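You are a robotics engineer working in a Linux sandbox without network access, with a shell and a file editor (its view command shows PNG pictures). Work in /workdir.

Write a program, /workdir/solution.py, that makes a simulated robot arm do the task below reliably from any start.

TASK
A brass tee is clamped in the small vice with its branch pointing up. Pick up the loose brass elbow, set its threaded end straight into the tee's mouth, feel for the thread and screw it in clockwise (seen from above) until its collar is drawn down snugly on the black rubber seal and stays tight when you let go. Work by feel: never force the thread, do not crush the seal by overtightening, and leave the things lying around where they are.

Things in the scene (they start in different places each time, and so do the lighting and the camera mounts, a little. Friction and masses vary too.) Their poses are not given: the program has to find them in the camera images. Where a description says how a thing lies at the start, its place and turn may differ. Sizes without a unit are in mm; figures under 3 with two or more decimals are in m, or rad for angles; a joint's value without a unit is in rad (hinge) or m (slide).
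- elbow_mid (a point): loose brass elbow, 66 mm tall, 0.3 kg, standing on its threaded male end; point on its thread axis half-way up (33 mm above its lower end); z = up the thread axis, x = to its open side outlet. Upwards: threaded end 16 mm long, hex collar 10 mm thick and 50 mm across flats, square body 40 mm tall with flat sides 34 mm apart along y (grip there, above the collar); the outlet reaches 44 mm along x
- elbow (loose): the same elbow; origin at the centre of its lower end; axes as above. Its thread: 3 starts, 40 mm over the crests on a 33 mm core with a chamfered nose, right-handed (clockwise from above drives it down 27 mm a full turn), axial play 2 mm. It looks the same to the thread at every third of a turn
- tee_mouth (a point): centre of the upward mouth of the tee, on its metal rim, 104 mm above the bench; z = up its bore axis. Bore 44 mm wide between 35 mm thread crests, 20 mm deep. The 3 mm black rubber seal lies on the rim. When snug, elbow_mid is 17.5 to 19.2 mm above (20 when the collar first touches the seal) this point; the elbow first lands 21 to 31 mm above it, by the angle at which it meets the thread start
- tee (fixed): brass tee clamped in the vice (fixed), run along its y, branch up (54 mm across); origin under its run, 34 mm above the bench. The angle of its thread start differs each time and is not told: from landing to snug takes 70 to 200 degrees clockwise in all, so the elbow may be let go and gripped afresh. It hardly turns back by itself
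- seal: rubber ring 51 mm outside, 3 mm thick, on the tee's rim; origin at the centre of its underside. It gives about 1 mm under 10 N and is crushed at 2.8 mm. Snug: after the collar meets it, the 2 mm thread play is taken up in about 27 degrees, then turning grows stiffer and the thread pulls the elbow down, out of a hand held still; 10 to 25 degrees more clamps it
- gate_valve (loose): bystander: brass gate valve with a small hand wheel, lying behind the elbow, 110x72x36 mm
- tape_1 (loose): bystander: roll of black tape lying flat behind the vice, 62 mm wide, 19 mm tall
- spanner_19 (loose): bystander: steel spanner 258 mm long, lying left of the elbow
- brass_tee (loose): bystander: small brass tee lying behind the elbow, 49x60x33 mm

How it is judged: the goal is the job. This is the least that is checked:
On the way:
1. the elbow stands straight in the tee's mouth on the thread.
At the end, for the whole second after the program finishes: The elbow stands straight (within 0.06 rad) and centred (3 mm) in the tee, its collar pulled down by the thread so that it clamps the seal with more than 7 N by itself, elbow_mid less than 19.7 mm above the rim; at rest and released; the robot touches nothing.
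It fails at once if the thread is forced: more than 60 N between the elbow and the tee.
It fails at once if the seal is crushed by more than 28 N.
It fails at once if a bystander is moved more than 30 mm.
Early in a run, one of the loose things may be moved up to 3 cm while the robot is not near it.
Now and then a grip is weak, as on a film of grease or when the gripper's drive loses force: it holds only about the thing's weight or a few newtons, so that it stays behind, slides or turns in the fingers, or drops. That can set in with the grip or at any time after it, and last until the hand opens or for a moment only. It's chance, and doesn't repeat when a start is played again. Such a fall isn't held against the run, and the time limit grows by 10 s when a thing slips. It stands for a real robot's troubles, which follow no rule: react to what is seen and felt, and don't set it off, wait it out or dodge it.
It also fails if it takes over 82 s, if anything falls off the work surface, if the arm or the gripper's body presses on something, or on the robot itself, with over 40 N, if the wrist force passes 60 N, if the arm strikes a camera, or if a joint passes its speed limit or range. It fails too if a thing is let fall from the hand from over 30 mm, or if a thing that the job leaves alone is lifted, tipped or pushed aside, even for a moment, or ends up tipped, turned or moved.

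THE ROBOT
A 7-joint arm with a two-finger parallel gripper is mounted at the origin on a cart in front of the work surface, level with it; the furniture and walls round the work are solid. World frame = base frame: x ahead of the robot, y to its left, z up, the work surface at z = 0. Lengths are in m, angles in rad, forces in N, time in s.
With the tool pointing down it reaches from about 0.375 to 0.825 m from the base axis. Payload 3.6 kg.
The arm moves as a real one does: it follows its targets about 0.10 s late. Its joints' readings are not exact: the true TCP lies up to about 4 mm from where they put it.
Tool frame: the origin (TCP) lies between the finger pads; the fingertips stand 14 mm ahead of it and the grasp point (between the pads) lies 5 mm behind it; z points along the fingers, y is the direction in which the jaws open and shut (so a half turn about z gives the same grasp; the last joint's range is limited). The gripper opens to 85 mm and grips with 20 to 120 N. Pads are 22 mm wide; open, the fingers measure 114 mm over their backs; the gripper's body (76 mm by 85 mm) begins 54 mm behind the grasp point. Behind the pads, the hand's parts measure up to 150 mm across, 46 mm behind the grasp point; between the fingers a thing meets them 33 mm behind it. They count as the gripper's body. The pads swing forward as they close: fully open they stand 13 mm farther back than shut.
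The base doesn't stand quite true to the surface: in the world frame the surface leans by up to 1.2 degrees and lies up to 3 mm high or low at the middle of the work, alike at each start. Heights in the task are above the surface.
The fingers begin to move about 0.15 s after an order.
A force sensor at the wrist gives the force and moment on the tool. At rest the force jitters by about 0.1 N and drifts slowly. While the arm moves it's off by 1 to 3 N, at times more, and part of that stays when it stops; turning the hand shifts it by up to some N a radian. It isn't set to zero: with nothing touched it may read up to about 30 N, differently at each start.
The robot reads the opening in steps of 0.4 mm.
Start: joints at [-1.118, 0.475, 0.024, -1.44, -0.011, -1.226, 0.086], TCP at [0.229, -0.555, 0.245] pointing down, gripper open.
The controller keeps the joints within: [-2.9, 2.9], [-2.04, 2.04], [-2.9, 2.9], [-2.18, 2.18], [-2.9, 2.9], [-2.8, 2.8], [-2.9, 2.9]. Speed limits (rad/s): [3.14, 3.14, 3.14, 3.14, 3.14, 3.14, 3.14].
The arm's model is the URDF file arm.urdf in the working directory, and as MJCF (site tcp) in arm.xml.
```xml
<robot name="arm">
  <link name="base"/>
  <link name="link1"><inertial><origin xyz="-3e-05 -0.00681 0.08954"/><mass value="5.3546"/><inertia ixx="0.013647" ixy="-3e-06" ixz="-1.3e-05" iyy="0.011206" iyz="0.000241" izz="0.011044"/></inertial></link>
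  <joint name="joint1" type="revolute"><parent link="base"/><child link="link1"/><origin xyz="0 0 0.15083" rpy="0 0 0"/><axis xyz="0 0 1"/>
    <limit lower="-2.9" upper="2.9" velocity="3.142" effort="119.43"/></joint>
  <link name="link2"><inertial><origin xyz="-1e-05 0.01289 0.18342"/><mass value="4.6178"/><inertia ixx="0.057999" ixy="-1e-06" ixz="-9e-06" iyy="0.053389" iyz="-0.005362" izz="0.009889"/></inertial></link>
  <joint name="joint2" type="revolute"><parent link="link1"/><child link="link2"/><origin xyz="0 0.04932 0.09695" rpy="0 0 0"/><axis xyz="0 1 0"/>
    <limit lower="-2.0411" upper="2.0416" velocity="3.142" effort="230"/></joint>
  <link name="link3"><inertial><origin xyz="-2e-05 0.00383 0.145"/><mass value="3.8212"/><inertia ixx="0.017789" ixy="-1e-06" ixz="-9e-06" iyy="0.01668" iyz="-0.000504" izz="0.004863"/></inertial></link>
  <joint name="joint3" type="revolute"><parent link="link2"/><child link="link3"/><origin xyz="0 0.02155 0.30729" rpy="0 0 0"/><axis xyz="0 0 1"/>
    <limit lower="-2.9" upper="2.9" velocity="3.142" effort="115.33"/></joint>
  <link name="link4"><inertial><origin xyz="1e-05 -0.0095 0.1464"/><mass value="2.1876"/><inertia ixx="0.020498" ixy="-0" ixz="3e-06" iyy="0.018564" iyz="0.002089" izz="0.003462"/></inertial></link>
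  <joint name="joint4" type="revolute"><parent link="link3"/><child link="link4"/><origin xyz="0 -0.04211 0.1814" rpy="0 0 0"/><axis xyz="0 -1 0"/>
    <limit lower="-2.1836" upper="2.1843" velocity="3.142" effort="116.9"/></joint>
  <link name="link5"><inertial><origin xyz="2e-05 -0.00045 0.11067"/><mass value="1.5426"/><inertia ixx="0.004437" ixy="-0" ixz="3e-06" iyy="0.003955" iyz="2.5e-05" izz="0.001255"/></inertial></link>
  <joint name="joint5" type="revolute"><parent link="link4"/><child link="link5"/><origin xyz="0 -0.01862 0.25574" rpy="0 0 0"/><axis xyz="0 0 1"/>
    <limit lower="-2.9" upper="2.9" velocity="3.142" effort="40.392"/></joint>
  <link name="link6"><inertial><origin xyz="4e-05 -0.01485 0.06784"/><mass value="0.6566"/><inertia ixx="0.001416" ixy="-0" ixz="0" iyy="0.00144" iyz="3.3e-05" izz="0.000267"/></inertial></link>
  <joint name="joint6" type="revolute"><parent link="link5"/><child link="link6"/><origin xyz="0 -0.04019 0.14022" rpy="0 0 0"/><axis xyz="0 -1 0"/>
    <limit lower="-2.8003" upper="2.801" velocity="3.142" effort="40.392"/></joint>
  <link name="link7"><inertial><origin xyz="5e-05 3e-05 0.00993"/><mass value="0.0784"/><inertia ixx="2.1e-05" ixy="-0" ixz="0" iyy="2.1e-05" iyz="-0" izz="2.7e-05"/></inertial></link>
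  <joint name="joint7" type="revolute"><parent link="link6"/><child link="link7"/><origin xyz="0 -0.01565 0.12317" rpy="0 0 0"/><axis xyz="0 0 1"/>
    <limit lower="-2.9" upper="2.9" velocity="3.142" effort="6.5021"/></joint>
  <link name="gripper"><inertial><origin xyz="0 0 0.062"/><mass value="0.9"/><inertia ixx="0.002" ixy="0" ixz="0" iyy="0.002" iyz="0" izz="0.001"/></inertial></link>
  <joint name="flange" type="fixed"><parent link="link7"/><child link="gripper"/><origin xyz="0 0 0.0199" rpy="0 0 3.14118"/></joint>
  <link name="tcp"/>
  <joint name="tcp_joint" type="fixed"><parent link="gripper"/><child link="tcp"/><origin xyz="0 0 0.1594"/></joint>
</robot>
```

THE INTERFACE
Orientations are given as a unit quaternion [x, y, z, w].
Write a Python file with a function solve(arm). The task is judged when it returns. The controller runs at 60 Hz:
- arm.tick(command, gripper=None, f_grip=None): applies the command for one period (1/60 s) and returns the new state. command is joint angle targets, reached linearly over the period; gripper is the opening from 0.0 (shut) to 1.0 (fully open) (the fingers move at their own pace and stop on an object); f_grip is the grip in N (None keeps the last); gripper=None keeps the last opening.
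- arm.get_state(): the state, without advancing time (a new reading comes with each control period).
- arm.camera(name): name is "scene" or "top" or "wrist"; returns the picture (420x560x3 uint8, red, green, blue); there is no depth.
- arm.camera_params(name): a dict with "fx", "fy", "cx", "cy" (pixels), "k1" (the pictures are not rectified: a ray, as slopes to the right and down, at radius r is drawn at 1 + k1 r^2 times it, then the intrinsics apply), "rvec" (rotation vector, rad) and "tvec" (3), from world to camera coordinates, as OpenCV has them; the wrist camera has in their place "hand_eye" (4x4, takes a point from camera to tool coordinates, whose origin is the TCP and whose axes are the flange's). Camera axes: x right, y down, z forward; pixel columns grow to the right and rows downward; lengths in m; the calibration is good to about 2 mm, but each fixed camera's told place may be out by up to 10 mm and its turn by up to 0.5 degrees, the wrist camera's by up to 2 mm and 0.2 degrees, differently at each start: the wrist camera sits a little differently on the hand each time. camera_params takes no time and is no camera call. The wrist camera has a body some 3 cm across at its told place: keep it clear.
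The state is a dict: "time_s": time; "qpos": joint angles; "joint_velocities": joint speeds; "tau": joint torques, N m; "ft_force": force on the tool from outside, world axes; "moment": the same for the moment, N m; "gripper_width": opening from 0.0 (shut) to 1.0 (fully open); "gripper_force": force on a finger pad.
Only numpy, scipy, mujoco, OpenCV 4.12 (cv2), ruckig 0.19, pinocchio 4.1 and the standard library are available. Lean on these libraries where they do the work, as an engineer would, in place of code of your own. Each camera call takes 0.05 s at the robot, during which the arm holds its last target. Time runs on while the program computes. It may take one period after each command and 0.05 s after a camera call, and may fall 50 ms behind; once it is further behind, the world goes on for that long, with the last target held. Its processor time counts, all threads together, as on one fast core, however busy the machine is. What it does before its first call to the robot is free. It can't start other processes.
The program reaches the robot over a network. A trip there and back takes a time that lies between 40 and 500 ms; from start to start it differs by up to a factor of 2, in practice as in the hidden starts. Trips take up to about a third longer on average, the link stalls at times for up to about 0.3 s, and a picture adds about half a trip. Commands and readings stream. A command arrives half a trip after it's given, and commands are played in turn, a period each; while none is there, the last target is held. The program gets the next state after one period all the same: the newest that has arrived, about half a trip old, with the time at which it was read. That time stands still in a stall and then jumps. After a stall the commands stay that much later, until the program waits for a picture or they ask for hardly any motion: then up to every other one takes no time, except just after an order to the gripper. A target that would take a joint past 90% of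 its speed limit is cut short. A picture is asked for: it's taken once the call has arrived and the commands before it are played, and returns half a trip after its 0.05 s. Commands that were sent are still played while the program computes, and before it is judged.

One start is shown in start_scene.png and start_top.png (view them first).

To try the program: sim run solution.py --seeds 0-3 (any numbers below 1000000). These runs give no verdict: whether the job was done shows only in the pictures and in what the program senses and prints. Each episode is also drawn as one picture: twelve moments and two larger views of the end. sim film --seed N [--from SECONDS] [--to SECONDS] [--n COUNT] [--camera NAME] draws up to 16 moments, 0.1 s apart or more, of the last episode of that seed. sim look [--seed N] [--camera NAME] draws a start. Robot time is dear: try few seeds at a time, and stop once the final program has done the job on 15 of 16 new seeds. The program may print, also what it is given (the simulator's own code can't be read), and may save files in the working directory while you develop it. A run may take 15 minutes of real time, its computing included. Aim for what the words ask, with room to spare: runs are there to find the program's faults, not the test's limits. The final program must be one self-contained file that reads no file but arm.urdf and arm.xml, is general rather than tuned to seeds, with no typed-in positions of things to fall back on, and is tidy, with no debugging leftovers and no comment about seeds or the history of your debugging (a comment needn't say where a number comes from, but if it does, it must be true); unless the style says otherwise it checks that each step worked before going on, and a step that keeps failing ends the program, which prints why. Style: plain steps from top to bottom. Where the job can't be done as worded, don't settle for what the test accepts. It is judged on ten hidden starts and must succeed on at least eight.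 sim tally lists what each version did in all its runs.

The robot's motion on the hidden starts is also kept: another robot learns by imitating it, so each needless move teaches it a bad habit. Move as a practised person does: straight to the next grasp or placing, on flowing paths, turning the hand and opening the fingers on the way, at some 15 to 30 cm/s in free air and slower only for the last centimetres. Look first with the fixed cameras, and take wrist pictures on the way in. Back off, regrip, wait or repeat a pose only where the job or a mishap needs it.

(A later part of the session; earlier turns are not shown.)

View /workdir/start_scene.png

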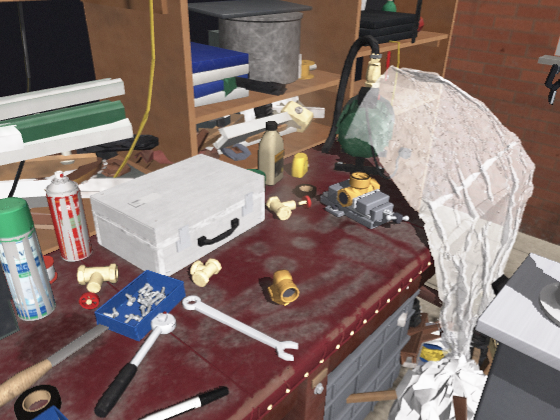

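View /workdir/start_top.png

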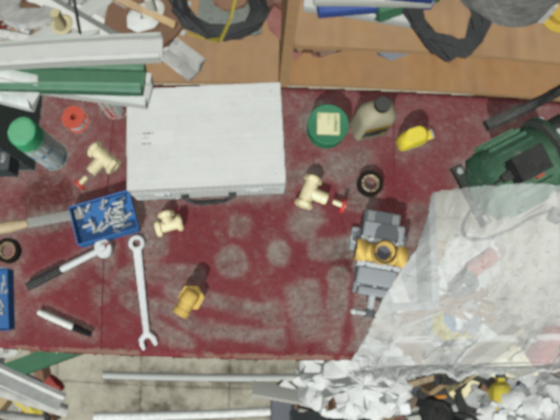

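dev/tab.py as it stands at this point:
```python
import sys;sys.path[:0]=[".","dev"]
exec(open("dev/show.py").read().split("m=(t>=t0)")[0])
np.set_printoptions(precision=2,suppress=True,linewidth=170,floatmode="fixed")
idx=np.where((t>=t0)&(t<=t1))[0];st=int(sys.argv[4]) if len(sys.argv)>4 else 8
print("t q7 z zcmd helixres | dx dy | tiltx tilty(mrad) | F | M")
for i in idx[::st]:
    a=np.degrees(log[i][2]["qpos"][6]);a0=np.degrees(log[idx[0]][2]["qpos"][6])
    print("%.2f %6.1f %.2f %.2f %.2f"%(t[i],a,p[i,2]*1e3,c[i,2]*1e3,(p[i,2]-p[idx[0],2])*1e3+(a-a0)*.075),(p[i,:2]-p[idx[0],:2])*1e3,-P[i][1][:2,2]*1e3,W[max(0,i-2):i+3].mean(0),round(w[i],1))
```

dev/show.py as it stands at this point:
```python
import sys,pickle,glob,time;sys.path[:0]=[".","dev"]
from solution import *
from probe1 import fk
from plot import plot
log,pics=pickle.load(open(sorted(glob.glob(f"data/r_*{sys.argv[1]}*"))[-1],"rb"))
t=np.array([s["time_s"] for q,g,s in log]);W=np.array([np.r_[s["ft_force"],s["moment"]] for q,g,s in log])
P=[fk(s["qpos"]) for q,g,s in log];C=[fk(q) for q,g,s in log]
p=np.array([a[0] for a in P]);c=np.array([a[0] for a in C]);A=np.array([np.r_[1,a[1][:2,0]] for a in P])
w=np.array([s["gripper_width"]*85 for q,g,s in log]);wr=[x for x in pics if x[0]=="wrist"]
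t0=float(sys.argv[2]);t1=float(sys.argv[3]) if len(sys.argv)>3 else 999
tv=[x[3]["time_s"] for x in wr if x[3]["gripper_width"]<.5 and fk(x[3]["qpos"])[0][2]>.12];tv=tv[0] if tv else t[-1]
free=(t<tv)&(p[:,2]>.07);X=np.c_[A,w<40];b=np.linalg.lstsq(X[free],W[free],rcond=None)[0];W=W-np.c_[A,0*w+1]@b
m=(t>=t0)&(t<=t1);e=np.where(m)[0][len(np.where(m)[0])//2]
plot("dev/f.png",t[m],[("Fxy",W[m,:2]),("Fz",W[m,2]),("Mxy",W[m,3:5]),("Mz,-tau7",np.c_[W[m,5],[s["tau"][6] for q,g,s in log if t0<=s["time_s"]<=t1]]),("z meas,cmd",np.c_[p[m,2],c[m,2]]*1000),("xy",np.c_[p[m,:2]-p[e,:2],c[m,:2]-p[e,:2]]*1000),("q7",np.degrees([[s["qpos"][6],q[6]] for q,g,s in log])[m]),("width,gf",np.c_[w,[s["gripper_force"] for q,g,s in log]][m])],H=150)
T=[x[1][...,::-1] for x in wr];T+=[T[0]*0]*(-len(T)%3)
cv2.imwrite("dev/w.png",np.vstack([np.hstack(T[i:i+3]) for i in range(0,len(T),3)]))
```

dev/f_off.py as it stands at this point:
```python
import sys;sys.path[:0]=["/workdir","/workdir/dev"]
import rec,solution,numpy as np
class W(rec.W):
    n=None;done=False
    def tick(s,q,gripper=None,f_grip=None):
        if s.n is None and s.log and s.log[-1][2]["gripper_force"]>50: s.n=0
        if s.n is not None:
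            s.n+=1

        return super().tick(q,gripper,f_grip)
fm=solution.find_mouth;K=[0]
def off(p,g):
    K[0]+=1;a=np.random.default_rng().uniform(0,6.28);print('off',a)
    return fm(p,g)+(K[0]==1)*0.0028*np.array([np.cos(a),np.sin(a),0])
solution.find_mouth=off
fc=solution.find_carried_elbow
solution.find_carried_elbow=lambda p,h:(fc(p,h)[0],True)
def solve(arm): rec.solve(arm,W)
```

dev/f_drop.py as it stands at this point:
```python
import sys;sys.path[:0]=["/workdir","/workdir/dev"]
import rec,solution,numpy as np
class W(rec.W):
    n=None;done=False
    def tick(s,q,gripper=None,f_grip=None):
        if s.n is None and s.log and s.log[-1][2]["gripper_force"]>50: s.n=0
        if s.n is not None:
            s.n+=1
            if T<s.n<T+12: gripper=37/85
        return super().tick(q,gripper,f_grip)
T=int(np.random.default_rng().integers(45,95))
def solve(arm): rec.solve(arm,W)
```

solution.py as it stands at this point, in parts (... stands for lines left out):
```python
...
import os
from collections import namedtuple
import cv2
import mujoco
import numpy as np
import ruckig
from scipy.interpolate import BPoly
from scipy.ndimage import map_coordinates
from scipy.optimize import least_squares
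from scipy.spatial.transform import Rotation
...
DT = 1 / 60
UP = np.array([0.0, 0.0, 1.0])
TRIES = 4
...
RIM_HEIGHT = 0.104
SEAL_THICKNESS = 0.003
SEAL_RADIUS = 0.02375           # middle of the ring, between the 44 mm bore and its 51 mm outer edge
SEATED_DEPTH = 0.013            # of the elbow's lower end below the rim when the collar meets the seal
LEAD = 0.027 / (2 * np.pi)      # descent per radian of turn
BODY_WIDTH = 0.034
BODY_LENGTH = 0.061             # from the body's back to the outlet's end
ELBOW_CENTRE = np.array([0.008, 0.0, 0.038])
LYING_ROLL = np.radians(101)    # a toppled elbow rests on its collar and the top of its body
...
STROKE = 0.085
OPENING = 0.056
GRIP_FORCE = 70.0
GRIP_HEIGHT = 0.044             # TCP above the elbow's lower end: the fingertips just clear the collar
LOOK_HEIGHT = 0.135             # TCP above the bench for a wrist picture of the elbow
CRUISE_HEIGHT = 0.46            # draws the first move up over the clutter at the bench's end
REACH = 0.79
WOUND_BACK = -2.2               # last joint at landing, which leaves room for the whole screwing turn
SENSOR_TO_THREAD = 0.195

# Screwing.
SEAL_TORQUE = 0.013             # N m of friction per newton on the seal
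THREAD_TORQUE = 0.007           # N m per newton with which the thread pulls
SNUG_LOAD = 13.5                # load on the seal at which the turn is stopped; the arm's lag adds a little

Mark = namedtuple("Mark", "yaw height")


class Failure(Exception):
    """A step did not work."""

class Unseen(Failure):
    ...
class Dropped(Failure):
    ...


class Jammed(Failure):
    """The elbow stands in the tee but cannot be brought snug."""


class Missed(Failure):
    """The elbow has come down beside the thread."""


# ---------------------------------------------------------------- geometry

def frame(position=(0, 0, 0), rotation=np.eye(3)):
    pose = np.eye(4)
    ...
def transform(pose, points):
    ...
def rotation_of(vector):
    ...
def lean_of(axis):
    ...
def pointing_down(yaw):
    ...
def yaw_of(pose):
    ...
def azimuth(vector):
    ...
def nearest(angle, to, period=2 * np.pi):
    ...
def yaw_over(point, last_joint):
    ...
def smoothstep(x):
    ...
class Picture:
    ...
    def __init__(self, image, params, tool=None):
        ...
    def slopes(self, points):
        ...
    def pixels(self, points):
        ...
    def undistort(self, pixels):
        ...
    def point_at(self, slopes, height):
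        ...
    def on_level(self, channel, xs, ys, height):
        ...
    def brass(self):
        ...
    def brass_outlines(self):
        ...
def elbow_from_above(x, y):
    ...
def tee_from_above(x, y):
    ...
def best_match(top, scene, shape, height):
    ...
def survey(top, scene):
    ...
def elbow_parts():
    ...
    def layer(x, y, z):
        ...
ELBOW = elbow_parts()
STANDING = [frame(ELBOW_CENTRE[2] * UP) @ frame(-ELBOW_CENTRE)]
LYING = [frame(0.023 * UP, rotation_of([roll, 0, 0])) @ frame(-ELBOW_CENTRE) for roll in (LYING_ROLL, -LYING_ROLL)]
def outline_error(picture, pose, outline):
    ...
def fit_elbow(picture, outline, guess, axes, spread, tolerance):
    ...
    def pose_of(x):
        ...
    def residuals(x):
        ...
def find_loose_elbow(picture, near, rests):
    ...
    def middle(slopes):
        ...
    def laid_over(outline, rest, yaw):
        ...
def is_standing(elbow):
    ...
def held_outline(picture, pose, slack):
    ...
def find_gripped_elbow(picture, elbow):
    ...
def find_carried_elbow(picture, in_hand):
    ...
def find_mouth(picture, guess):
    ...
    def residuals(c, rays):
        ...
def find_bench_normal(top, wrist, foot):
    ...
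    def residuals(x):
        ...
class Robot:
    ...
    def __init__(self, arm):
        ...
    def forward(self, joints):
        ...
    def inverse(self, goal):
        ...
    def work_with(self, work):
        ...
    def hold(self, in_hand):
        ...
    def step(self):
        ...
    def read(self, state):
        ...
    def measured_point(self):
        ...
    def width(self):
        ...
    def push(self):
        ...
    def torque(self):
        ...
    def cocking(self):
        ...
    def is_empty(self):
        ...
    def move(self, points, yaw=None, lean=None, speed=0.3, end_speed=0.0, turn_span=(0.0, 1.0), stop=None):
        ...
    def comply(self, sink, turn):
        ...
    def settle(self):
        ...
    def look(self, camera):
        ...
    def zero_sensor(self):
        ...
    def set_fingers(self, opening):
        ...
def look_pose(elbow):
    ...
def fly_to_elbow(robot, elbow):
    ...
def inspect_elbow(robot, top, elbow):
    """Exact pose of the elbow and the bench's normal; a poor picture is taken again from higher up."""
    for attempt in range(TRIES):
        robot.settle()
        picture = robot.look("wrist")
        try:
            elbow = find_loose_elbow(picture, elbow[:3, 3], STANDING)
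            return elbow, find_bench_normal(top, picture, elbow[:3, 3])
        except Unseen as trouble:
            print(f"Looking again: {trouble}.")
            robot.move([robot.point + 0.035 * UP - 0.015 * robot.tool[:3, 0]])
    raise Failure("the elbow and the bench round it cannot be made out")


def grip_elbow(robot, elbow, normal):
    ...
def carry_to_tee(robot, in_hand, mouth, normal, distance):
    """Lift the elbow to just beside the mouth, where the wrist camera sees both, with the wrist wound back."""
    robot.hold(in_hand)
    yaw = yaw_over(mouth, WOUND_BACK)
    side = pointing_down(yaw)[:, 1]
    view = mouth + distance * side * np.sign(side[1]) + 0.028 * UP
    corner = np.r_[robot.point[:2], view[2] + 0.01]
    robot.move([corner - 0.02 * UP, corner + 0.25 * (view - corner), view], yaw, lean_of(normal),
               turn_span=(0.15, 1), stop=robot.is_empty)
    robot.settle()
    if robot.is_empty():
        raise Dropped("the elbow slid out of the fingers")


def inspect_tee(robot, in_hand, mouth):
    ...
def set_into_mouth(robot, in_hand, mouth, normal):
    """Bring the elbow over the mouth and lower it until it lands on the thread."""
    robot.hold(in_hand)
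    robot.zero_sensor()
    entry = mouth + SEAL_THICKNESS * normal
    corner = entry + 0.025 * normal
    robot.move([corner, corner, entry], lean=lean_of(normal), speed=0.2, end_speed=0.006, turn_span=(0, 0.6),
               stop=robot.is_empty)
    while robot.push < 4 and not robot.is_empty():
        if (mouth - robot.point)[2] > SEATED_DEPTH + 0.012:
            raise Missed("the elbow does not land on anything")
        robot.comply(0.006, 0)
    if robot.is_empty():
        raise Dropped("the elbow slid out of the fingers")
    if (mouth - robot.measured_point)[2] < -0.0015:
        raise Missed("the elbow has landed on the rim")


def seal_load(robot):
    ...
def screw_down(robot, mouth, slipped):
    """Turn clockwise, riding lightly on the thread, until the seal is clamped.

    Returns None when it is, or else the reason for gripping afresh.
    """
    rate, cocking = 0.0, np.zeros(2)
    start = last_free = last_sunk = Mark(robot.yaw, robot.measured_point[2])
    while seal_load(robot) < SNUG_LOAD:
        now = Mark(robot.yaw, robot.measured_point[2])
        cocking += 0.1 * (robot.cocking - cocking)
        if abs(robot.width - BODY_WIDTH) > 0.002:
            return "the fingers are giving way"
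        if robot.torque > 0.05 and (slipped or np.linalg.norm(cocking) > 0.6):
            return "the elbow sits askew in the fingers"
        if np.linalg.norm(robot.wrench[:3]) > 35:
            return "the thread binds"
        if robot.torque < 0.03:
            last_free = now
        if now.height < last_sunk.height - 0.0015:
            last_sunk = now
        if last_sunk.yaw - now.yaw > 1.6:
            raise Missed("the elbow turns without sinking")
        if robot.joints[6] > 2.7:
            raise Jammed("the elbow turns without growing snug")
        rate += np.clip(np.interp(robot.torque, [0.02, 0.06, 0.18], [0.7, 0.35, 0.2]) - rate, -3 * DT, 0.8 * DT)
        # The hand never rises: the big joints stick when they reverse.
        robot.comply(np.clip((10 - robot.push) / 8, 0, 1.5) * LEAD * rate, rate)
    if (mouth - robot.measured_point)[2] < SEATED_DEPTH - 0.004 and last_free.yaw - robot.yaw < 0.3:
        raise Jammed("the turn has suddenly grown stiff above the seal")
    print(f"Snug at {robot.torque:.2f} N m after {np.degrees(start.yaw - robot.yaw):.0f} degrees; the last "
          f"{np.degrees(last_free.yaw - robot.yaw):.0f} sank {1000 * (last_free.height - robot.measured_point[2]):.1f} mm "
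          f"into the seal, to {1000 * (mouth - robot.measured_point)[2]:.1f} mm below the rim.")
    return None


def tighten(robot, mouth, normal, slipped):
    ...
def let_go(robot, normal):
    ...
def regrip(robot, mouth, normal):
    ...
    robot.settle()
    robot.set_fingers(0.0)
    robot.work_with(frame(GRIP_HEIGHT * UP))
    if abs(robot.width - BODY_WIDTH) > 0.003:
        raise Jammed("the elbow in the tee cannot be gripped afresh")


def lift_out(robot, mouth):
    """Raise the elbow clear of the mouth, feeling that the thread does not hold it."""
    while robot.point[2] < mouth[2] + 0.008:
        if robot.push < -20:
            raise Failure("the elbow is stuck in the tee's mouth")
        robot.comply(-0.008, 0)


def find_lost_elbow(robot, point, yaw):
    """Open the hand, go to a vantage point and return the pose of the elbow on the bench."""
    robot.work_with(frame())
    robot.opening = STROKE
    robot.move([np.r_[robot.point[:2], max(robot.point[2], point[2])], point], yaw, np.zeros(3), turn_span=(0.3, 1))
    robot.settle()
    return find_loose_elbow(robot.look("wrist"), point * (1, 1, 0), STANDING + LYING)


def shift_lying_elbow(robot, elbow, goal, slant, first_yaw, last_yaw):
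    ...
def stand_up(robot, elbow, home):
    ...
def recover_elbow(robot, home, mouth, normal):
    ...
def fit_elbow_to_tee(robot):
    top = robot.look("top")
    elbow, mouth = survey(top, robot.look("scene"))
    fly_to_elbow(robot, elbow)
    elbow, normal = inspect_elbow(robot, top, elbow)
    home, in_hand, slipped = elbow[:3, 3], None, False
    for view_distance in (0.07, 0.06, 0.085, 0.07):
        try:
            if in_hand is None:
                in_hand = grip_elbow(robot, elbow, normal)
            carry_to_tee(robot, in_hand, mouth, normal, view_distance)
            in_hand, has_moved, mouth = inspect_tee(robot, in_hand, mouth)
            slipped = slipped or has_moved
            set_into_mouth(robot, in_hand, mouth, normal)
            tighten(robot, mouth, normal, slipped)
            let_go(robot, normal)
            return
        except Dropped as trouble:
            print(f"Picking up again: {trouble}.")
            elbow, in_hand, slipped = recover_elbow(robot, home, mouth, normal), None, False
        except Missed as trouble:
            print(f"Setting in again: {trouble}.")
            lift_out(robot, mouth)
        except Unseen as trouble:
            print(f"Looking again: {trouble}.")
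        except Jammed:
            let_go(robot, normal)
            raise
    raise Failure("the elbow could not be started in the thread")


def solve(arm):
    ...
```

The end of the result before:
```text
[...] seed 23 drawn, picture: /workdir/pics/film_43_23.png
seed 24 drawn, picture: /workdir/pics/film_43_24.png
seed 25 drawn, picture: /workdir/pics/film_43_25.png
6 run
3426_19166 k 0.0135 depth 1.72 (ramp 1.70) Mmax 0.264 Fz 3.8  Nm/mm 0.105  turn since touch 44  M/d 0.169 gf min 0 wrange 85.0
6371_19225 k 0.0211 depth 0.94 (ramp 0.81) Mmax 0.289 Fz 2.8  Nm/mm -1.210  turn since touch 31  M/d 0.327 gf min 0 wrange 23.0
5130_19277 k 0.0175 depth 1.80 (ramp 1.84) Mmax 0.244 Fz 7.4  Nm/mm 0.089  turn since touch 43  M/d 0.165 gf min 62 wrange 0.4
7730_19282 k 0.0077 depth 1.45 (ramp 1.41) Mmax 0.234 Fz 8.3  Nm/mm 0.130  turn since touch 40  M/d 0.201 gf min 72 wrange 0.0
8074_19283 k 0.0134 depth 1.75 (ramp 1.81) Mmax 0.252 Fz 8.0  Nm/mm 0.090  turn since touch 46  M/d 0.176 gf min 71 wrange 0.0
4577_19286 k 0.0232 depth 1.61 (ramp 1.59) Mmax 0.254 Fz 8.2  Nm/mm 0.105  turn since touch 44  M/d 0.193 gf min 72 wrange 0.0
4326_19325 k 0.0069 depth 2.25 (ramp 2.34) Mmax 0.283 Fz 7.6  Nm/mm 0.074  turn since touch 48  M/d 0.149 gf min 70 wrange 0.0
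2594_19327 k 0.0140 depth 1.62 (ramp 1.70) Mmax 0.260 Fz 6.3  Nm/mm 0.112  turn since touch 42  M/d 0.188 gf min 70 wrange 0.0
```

```bash
cd /workdir; python dev/tab.py 4326 18.6 21.6 7; python dev/show.py 3426 5 28
```

View /workdir/dev/f.png

View /workdir/dev/w.png

```text
t q7 z zcmd helixres | dx dy | tiltx tilty(mrad) | F | M
18.61  -11.7 134.33 133.90 0.00 [0.00 0.00] [-0.88 17.06] [-0.11  0.73  2.09  0.06 -0.02 -0.01] 33.3
18.73   -7.1 134.00 133.56 0.01 [-0.00  0.01] [-0.97 17.02] [ 0.70  0.48  1.77  0.06 -0.03 -0.01] 33.3
18.84   -2.4 133.63 133.22 -0.00 [0.12 0.03] [-1.43 16.96] [ 0.06  0.77  2.34  0.05 -0.03 -0.01] 33.3
18.96    2.3 133.29 132.88 0.01 [ 0.14 -0.01] [-1.52 17.08] [ 0.35  0.12  2.33  0.02 -0.01 -0.01] 33.3
19.07    6.8 133.04 132.54 0.10 [ 0.13 -0.15] [-1.43 17.47] [-0.24 -0.47  2.12 -0.08  0.01  0.02] 33.3
19.19   11.5 132.84 132.23 0.25 [ 0.16 -0.14] [-1.44 17.47] [0.83 0.19 4.53 0.00 0.02 0.03] 33.3
19.31   16.1 132.70 132.01 0.45 [ 0.22 -0.13] [-1.53 17.46] [0.36 0.02 4.45 0.04 0.03 0.04] 33.3
19.43   20.3 132.59 131.83 0.66 [ 0.26 -0.13] [-1.53 17.45] [0.50 0.62 6.41 0.05 0.03 0.04] 33.3
19.54   24.0 132.51 131.70 0.86 [ 0.27 -0.14] [-1.45 17.47] [0.38 1.29 6.53 0.03 0.04 0.05] 33.3
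19.66   27.6 132.44 131.59 1.07 [ 0.26 -0.18] [-1.31 17.63] [1.41 0.48 6.87 0.06 0.04 0.06] 33.3
19.77   31.0 132.29 131.50 1.16 [ 0.28 -0.14] [-1.21 17.58] [0.33 0.11 6.19 0.17 0.05 0.08] 33.3
19.89   33.7 132.15 131.42 1.23 [ 0.33 -0.10] [-1.22 17.52] [0.17 0.88 6.46 0.28 0.04 0.10] 33.3
20.01   36.0 132.04 131.35 1.29 [ 0.39 -0.02] [-1.29 17.51] [1.05 0.41 5.49 0.30 0.05 0.12] 33.3
20.12   38.0 131.91 131.26 1.31 [0.46 0.10] [-1.55 17.52] [1.53 0.29 6.09 0.24 0.05 0.14] 33.3
20.24   39.9 131.78 131.20 1.32 [0.51 0.27] [-1.77 17.57] [0.91 0.04 8.10 0.11 0.05 0.16] 33.3
20.36   41.7 131.68 131.17 1.35 [0.54 0.52] [-1.81 17.66] [ 1.16 -1.83  8.70 -0.11  0.03  0.17] 33.3
20.48   43.2 131.61 131.15 1.40 [0.59 0.76] [-1.87 17.65] [ 0.83 -1.32  8.74 -0.10  0.03  0.17] 33.3
20.59   44.7 131.55 131.13 1.45 [0.65 0.93] [-2.01 17.59] [ 0.87 -0.81  8.49  0.01  0.04  0.18] 33.3
20.71   46.1 131.50 131.11 1.51 [0.73 1.08] [-2.19 17.53] [ 1.40 -0.34  9.02  0.10  0.05  0.19] 33.3
20.82   47.5 131.45 131.09 1.56 [0.79 1.20] [-2.27 17.50] [ 1.92 -0.31  7.83  0.16 -0.10  0.21] 33.3
20.94   48.8 131.37 131.05 1.58 [0.72 1.31] [-1.80 17.53] [ 3.65 -0.66  7.14  0.17 -0.49  0.22] 33.3
21.06   50.2 131.28 131.01 1.59 [0.58 1.39] [-1.10 17.57] [ 5.05  0.01  7.18  0.19 -0.76  0.22] 33.3
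21.18   51.5 131.17 130.97 1.59 [0.40 1.45] [-0.32 17.62] [ 5.44 -0.24  6.92  0.22 -0.95  0.24] 33.3
21.29   52.9 131.06 130.94 1.58 [0.27 1.47] [ 0.28 17.67] [ 5.55  0.00  7.01  0.20 -0.99  0.27] 33.3
21.41   53.8 130.99 130.94 1.57 [0.24 1.47] [ 0.49 17.69] [ 5.37 -0.30  7.89  0.19 -0.99  0.29] 33.3
21.52   54.2 130.32 130.94 0.93 [-2.74  1.31] [ 9.82 18.13] [ 0.47  0.29  3.77  0.00  0.01 -0.01] 42.5
```

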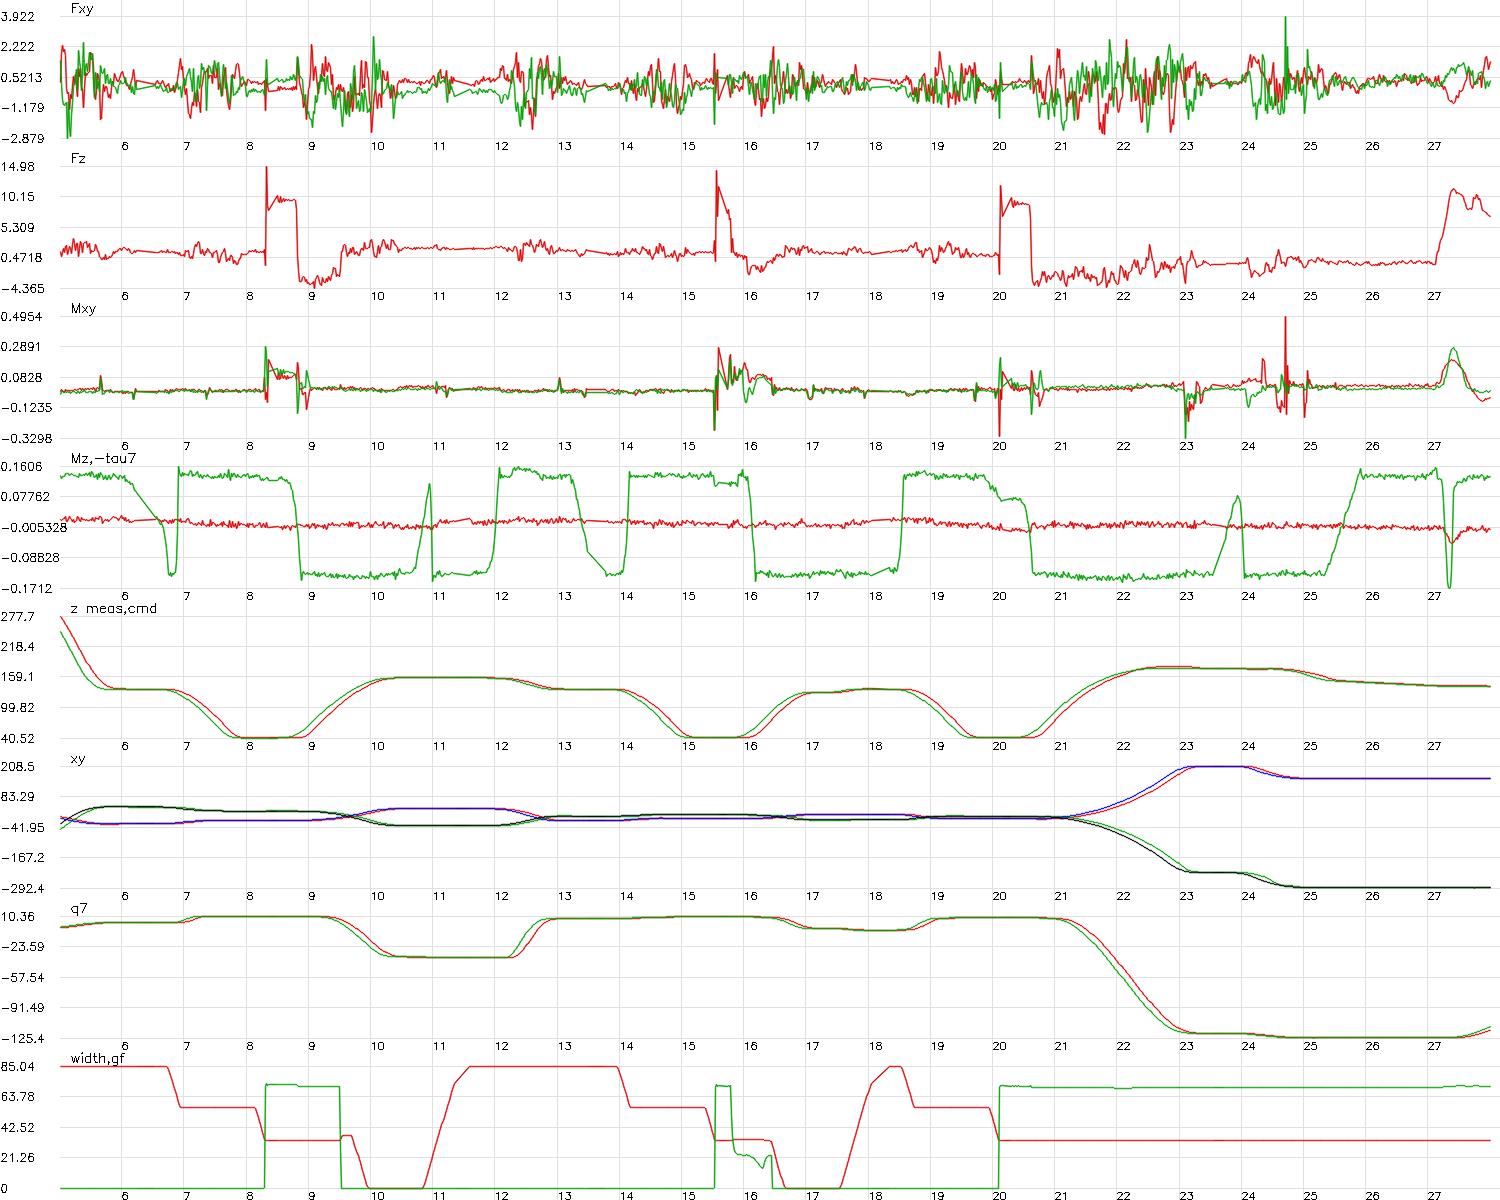

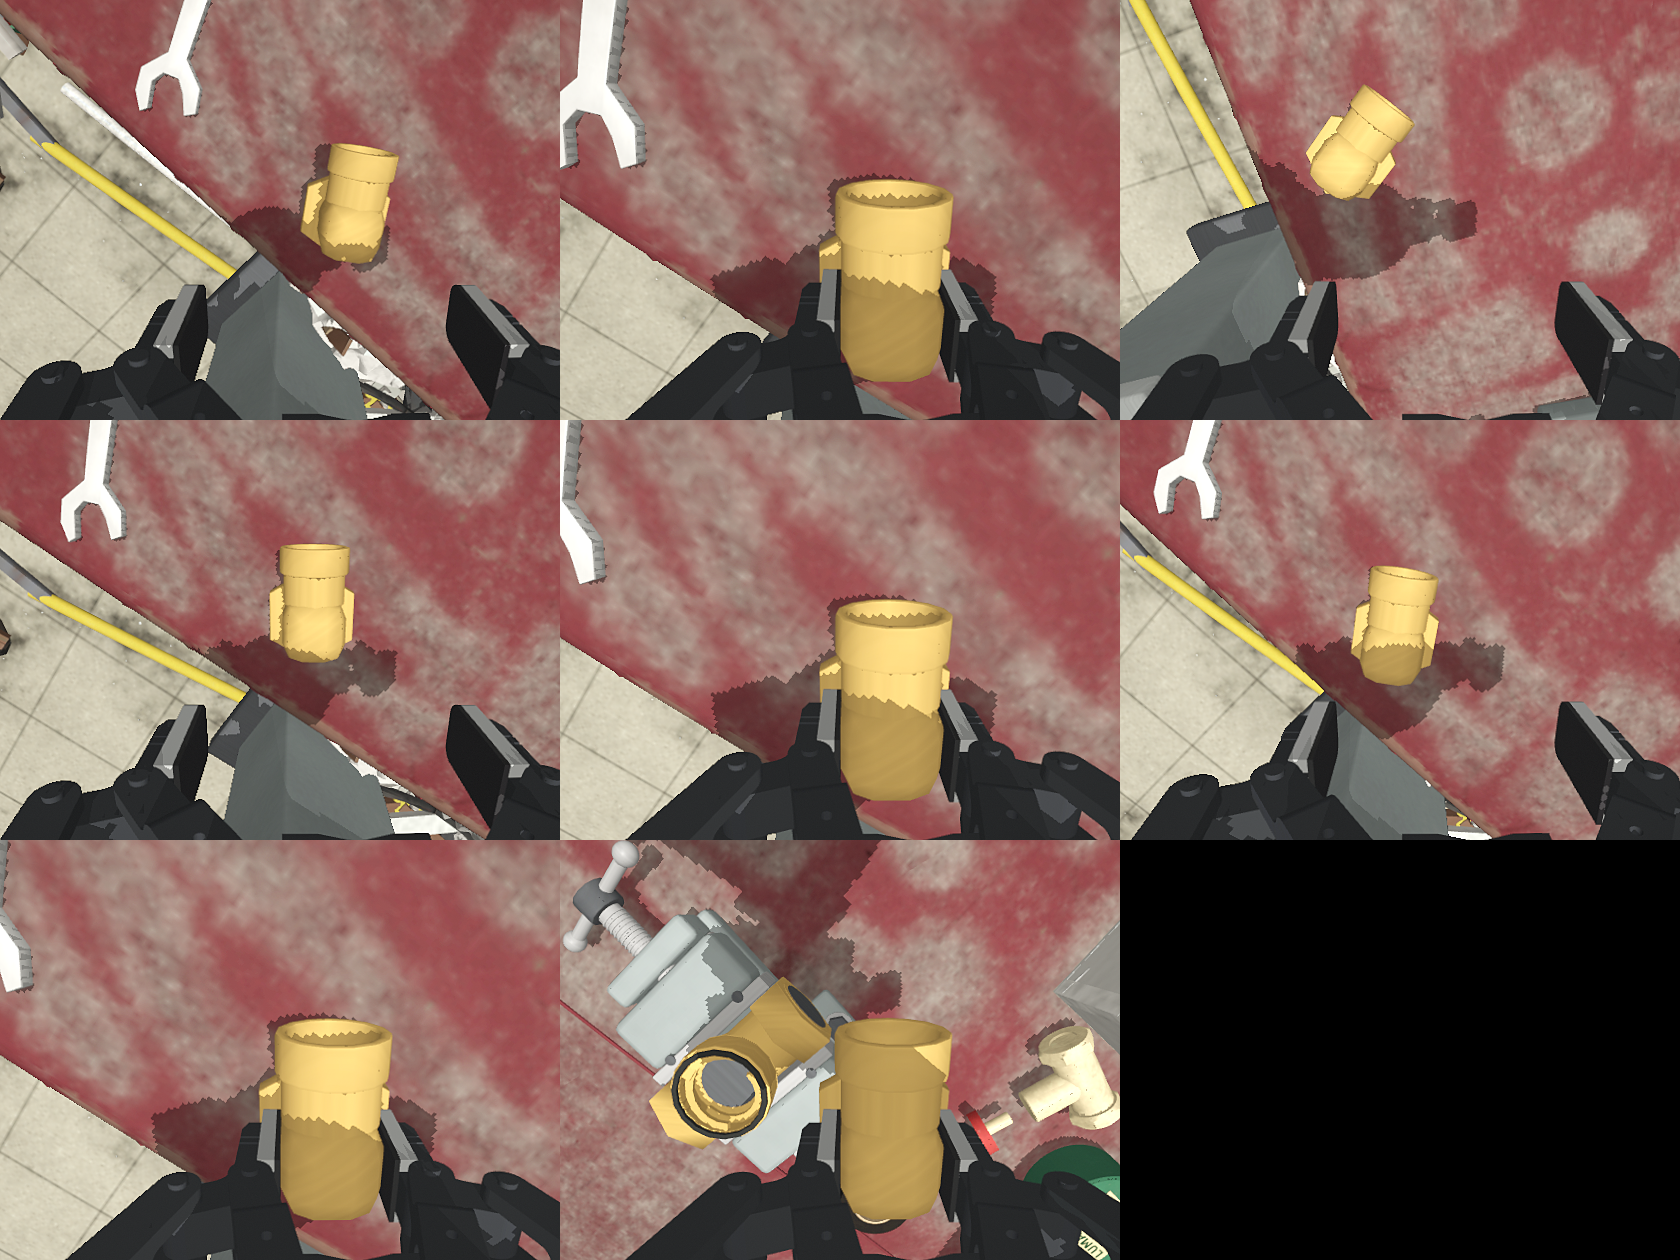

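```bash
cd /workdir; python - <<'E'
s=open("solution.py").read()
def rep(a,b):
    global s
    assert s.count(a)==1,a
    s=s.replace(a,b)
rep("SNUG_LOAD = 13.5                # load on the seal at which the turn is stopped; the arm's lag adds a little\n",
"""SNUG_LOADS = (15.5, 12.5)       # felt load on the seal that ends the turn: less when friction is low,
SNUG_SINKS = (0.0014, 0.002)    # which shows in how far the elbow has sunk into the seal by then
""")
rep("""    start = last_free = last_sunk = Mark(robot.yaw, robot.measured_point[2])
    while seal_load(robot) < SNUG_LOAD:
""","""    start = now = last_free = last_sunk = Mark(robot.yaw, robot.measured_point[2])
    while seal_load(robot) < np.interp(last_free.height - now.height, SNUG_SINKS, SNUG_LOADS):
""")
a=s.index("    if (mouth - robot.measured_point)[2] < SEATED_DEPTH - 0.004 and");b=s.index("    return None\n")
s=s[:a]+'''    depth, sunk = mouth[2] - now.height, last_free.height - now.height
    if depth < SEATED_DEPTH - 0.004 and last_free.yaw - now.yaw < 0.3:
        raise Jammed("the turn has suddenly grown stiff above the seal")
    print(f"Snug at {robot.torque:.2f} N m after {np.degrees(start.yaw - now.yaw):.0f} degrees, the last "
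          f"{np.degrees(last_free.yaw - now.yaw):.0f} of them sinking {1000 * sunk:.1f} mm into the seal; "
          f"the elbow's end is {1000 * depth:.1f} mm below the rim.")
'''+s[b:]
open("solution.py","w").write(s)
E
sed -i 's/integers(45,95)/integers(85,100)/' dev/f_drop.py; sed -i 's/0.0028/0.0065/; /find_carried_elbow/d' dev/f_off.py
sim run dev/f_drop.py --seeds 26-27; sim run dev/f_off.py --seeds 28; python dev/ana.py 3
```

```text
seed 26: ran (61.88 s, 1.66 s of it while the program computed)
  peaks (forces smoothed over 0.04 s; joint_speed as a share of its limit): {'wrist_N': 10.07, 'joint_speed': 0.64}
  printed:
    Picking up again: the elbow slid out of the fingers.
    Looking again: the wrist camera does not show the elbow on the bench.
    Snug at 0.26 N m after 109 degrees, the last 40 of them sinking 1.5 mm into the seal; the elbow's end is 14.5 mm below the rim.
    Done.
    tag 7879_19578
seed 27: ran (63.43 s, 0.88 s of it while the program computed)
  peaks (forces smoothed over 0.04 s; joint_speed as a share of its limit): {'wrist_N': 10.9, 'joint_speed': 0.6}
  printed:
    Picking up again: the elbow slid out of the fingers.
    Snug at 0.27 N m after 192 degrees, the last 36 of them sinking 1.3 mm into the seal; the elbow's end is 14.3 mm below the rim.
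    Done.
    tag 7360_19581
seed 26 drawn, picture: /workdir/pics/film_45_26.png
seed 27 drawn, picture: /workdir/pics/film_45_27.png
2 run
seed 28: ran (22.88 s, 0.22 s of it while the program computed)
  peaks (forces smoothed over 0.04 s; joint_speed as a share of its limit): {'wrist_N': 14.22, 'joint_speed': 0.32}
  printed:
    off 5.858138019046325
    Gripping afresh: the elbow sits askew in the fingers.
    Snug at 0.21 N m after 54 degrees, the last 52 of them sinking 2.0 mm into the seal; the elbow's end is 3.9 mm below the rim.
    Done.
    tag 4077_19635
seed 28 drawn, picture: /workdir/pics/film_46_28.png
1 run
7879_19578 k 0.0143 depth 1.93 (ramp 1.92) Mmax 0.347 Fz 8.0  Nm/mm 0.109  turn since touch 48  M/d 0.208 gf min 0 wrange 85.0
7360_19581 k 0.0177 depth 1.80 (ramp 1.83) Mmax 0.297 Fz 6.9  Nm/mm 0.100  turn since touch 46  M/d 0.191 gf min 0 wrange 85.0
4077_19635 k 0.0154 depth 2.27 (ramp 2.68) Mmax 0.236 Fz 14.9  Nm/mm 0.054  turn since touch 54  M/d 0.150 gf min 0 wrange 23.0
```

```bash
cd /workdir; python - <<'E'
s=open("solution.py").read()
def rep(a,b):
    global s
    assert s.count(a)==1,a
    s=s.replace(a,b)
rep('''    while robot.push < 4 and not robot.is_empty():
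''','''    # Above the rim it takes a firmer touch: an elbow that has slid down in a weak grip is pushed back up.
    while robot.push < (4 if robot.measured_point[2] < mouth[2] else 8) and not robot.is_empty():
''')
a=s.index("        if abs(robot.width - BODY_WIDTH) > 0.002:");b=s.index("        if robot.torque < 0.03:")
s=s[:a]+'''        rubbing = robot.torque > RUB_TORQUE
        if abs(robot.width - BODY_WIDTH) > 0.002 or (rubbing and robot.state["gripper_force"] < GRIP_FORCE / 2):
            return "the grip has gone weak"
        if (rubbing and mouth[2] - now.height < SEATED_DEPTH - 0.005) or np.linalg.norm(robot.wrench[:3]) > 35:
            raise Missed("the thread binds")
        if rubbing and (slipped or np.linalg.norm(cocking) > 0.6):
            return "the elbow sits askew in the fingers"
'''+s[b:]
rep('''    depth, sunk = mouth[2] - now.height, last_free.height - now.height
    if depth < SEATED_DEPTH - 0.004 and last_free.yaw - now.yaw < 0.3:
        raise Jammed("the turn has suddenly grown stiff above the seal")
''','''    depth, sunk = mouth[2] - now.height, last_free.height - now.height
''')
rep("SNUG_LOADS =","RUB_TORQUE = 0.065              # more than the free thread takes\nSNUG_LOADS =")
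rep('''    robot.settle()
    overrun = np.arcsin(np.clip((robot.width - BODY_WIDTH + 0.001) / 0.022, 0, 0.7))    # pads prised off the flats
    depth = np.clip((mouth - robot.measured_point)[2], 0.002, SEATED_DEPTH)
''','''    least_depth = SEATED_DEPTH - 0.002 if robot.torque > RUB_TORQUE else 0.002
    robot.settle()
    overrun = np.arcsin(np.clip((robot.width - BODY_WIDTH + 0.001) / 0.022, 0, 0.7))    # pads prised off the flats
    depth = np.clip((mouth - robot.measured_point)[2], least_depth, SEATED_DEPTH + 0.001)
''')
a=s.index("def lift_out");b=s.index("def find_lost_elbow")
s=s[:a]+'''def back_out(robot, mouth):
    """Raise the elbow clear of the mouth, unscrewing it for as long as the thread holds it."""
    deadline, rate = robot.state["time_s"] + 15, 0.0
    while robot.measured_point[2] < mouth[2] + 0.008:
        if robot.state["time_s"] > deadline or robot.push < -35:
            raise Failure("the elbow is stuck in the tee's mouth")
        rate += np.clip((0.6 if robot.joints[6] > WOUND_BACK - 0.3 else 0.0) - rate, -3 * DT, 2 * DT)
        robot.comply(-0.006 * np.clip(1 + robot.push / 6, 0, 1), -rate)


'''+s[b:]
rep("lift_out(robot, mouth)","back_out(robot, mouth)")
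rep('"""The elbow has come down beside the thread."""','"""The elbow has not found the thread, or binds in it."""')
rep("        try:\n            if in_hand is None:","        try:\n            if in_hand is None:")
rep('''            in_hand, has_moved, mouth = inspect_tee(robot, in_hand, mouth)
            slipped = slipped or has_moved
''','''            in_hand, has_moved, mouth = inspect_tee(robot, in_hand, mouth)
            slipped = slipped or has_moved
''')
open("solution.py","w").write(s)
E
sim run dev/f_off.py --seeds 28-29; python dev/ana.py 2; python dev/show.py 4077 12
```

View /workdir/dev/f.png

```text
seed 28: ran (28.15 s, 0.44 s of it while the program computed)
  peaks (forces smoothed over 0.04 s; joint_speed as a share of its limit): {'wrist_N': 10.69, 'joint_speed': 0.4}
  printed:
    off 4.259934013902169
    Setting in again: the thread binds.
    off 0.053671079169283584
    Snug at 0.27 N m after 137 degrees, the last 38 of them sinking 1.4 mm into the seal; the elbow's end is 14.4 mm below the rim.
    Done.
    tag 4077_19731
seed 29: ran (30.22 s, 0.5 s of it while the program computed)
  peaks (forces smoothed over 0.04 s; joint_speed as a share of its limit): {'wrist_N': 11.09, 'joint_speed': 0.38}
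  printed:
    off 0.6239704710120851
    Setting in again: the thread binds.
    off 1.8141606185912234
    Snug at 0.26 N m after 91 degrees, the last 39 of them sinking 1.5 mm into the seal; the elbow's end is 14.4 mm below the rim.
    Done.
    tag 2222_19735
seed 28 drawn, picture: /workdir/pics/film_48_28.png
seed 29 drawn, picture: /workdir/pics/film_48_29.png
2 run
4077_19731 k 0.0172 depth 1.71 (ramp 1.72) Mmax 0.276 Fz 7.4  Nm/mm 0.106  turn since touch 44  M/d 0.192 gf min 71 wrange 0.0
2222_19735 k 0.0112 depth 2.00 (ramp 1.99) Mmax 0.279 Fz 7.9  Nm/mm 0.095  turn since touch 49  M/d 0.168 gf min 73 wrange 0.0
```

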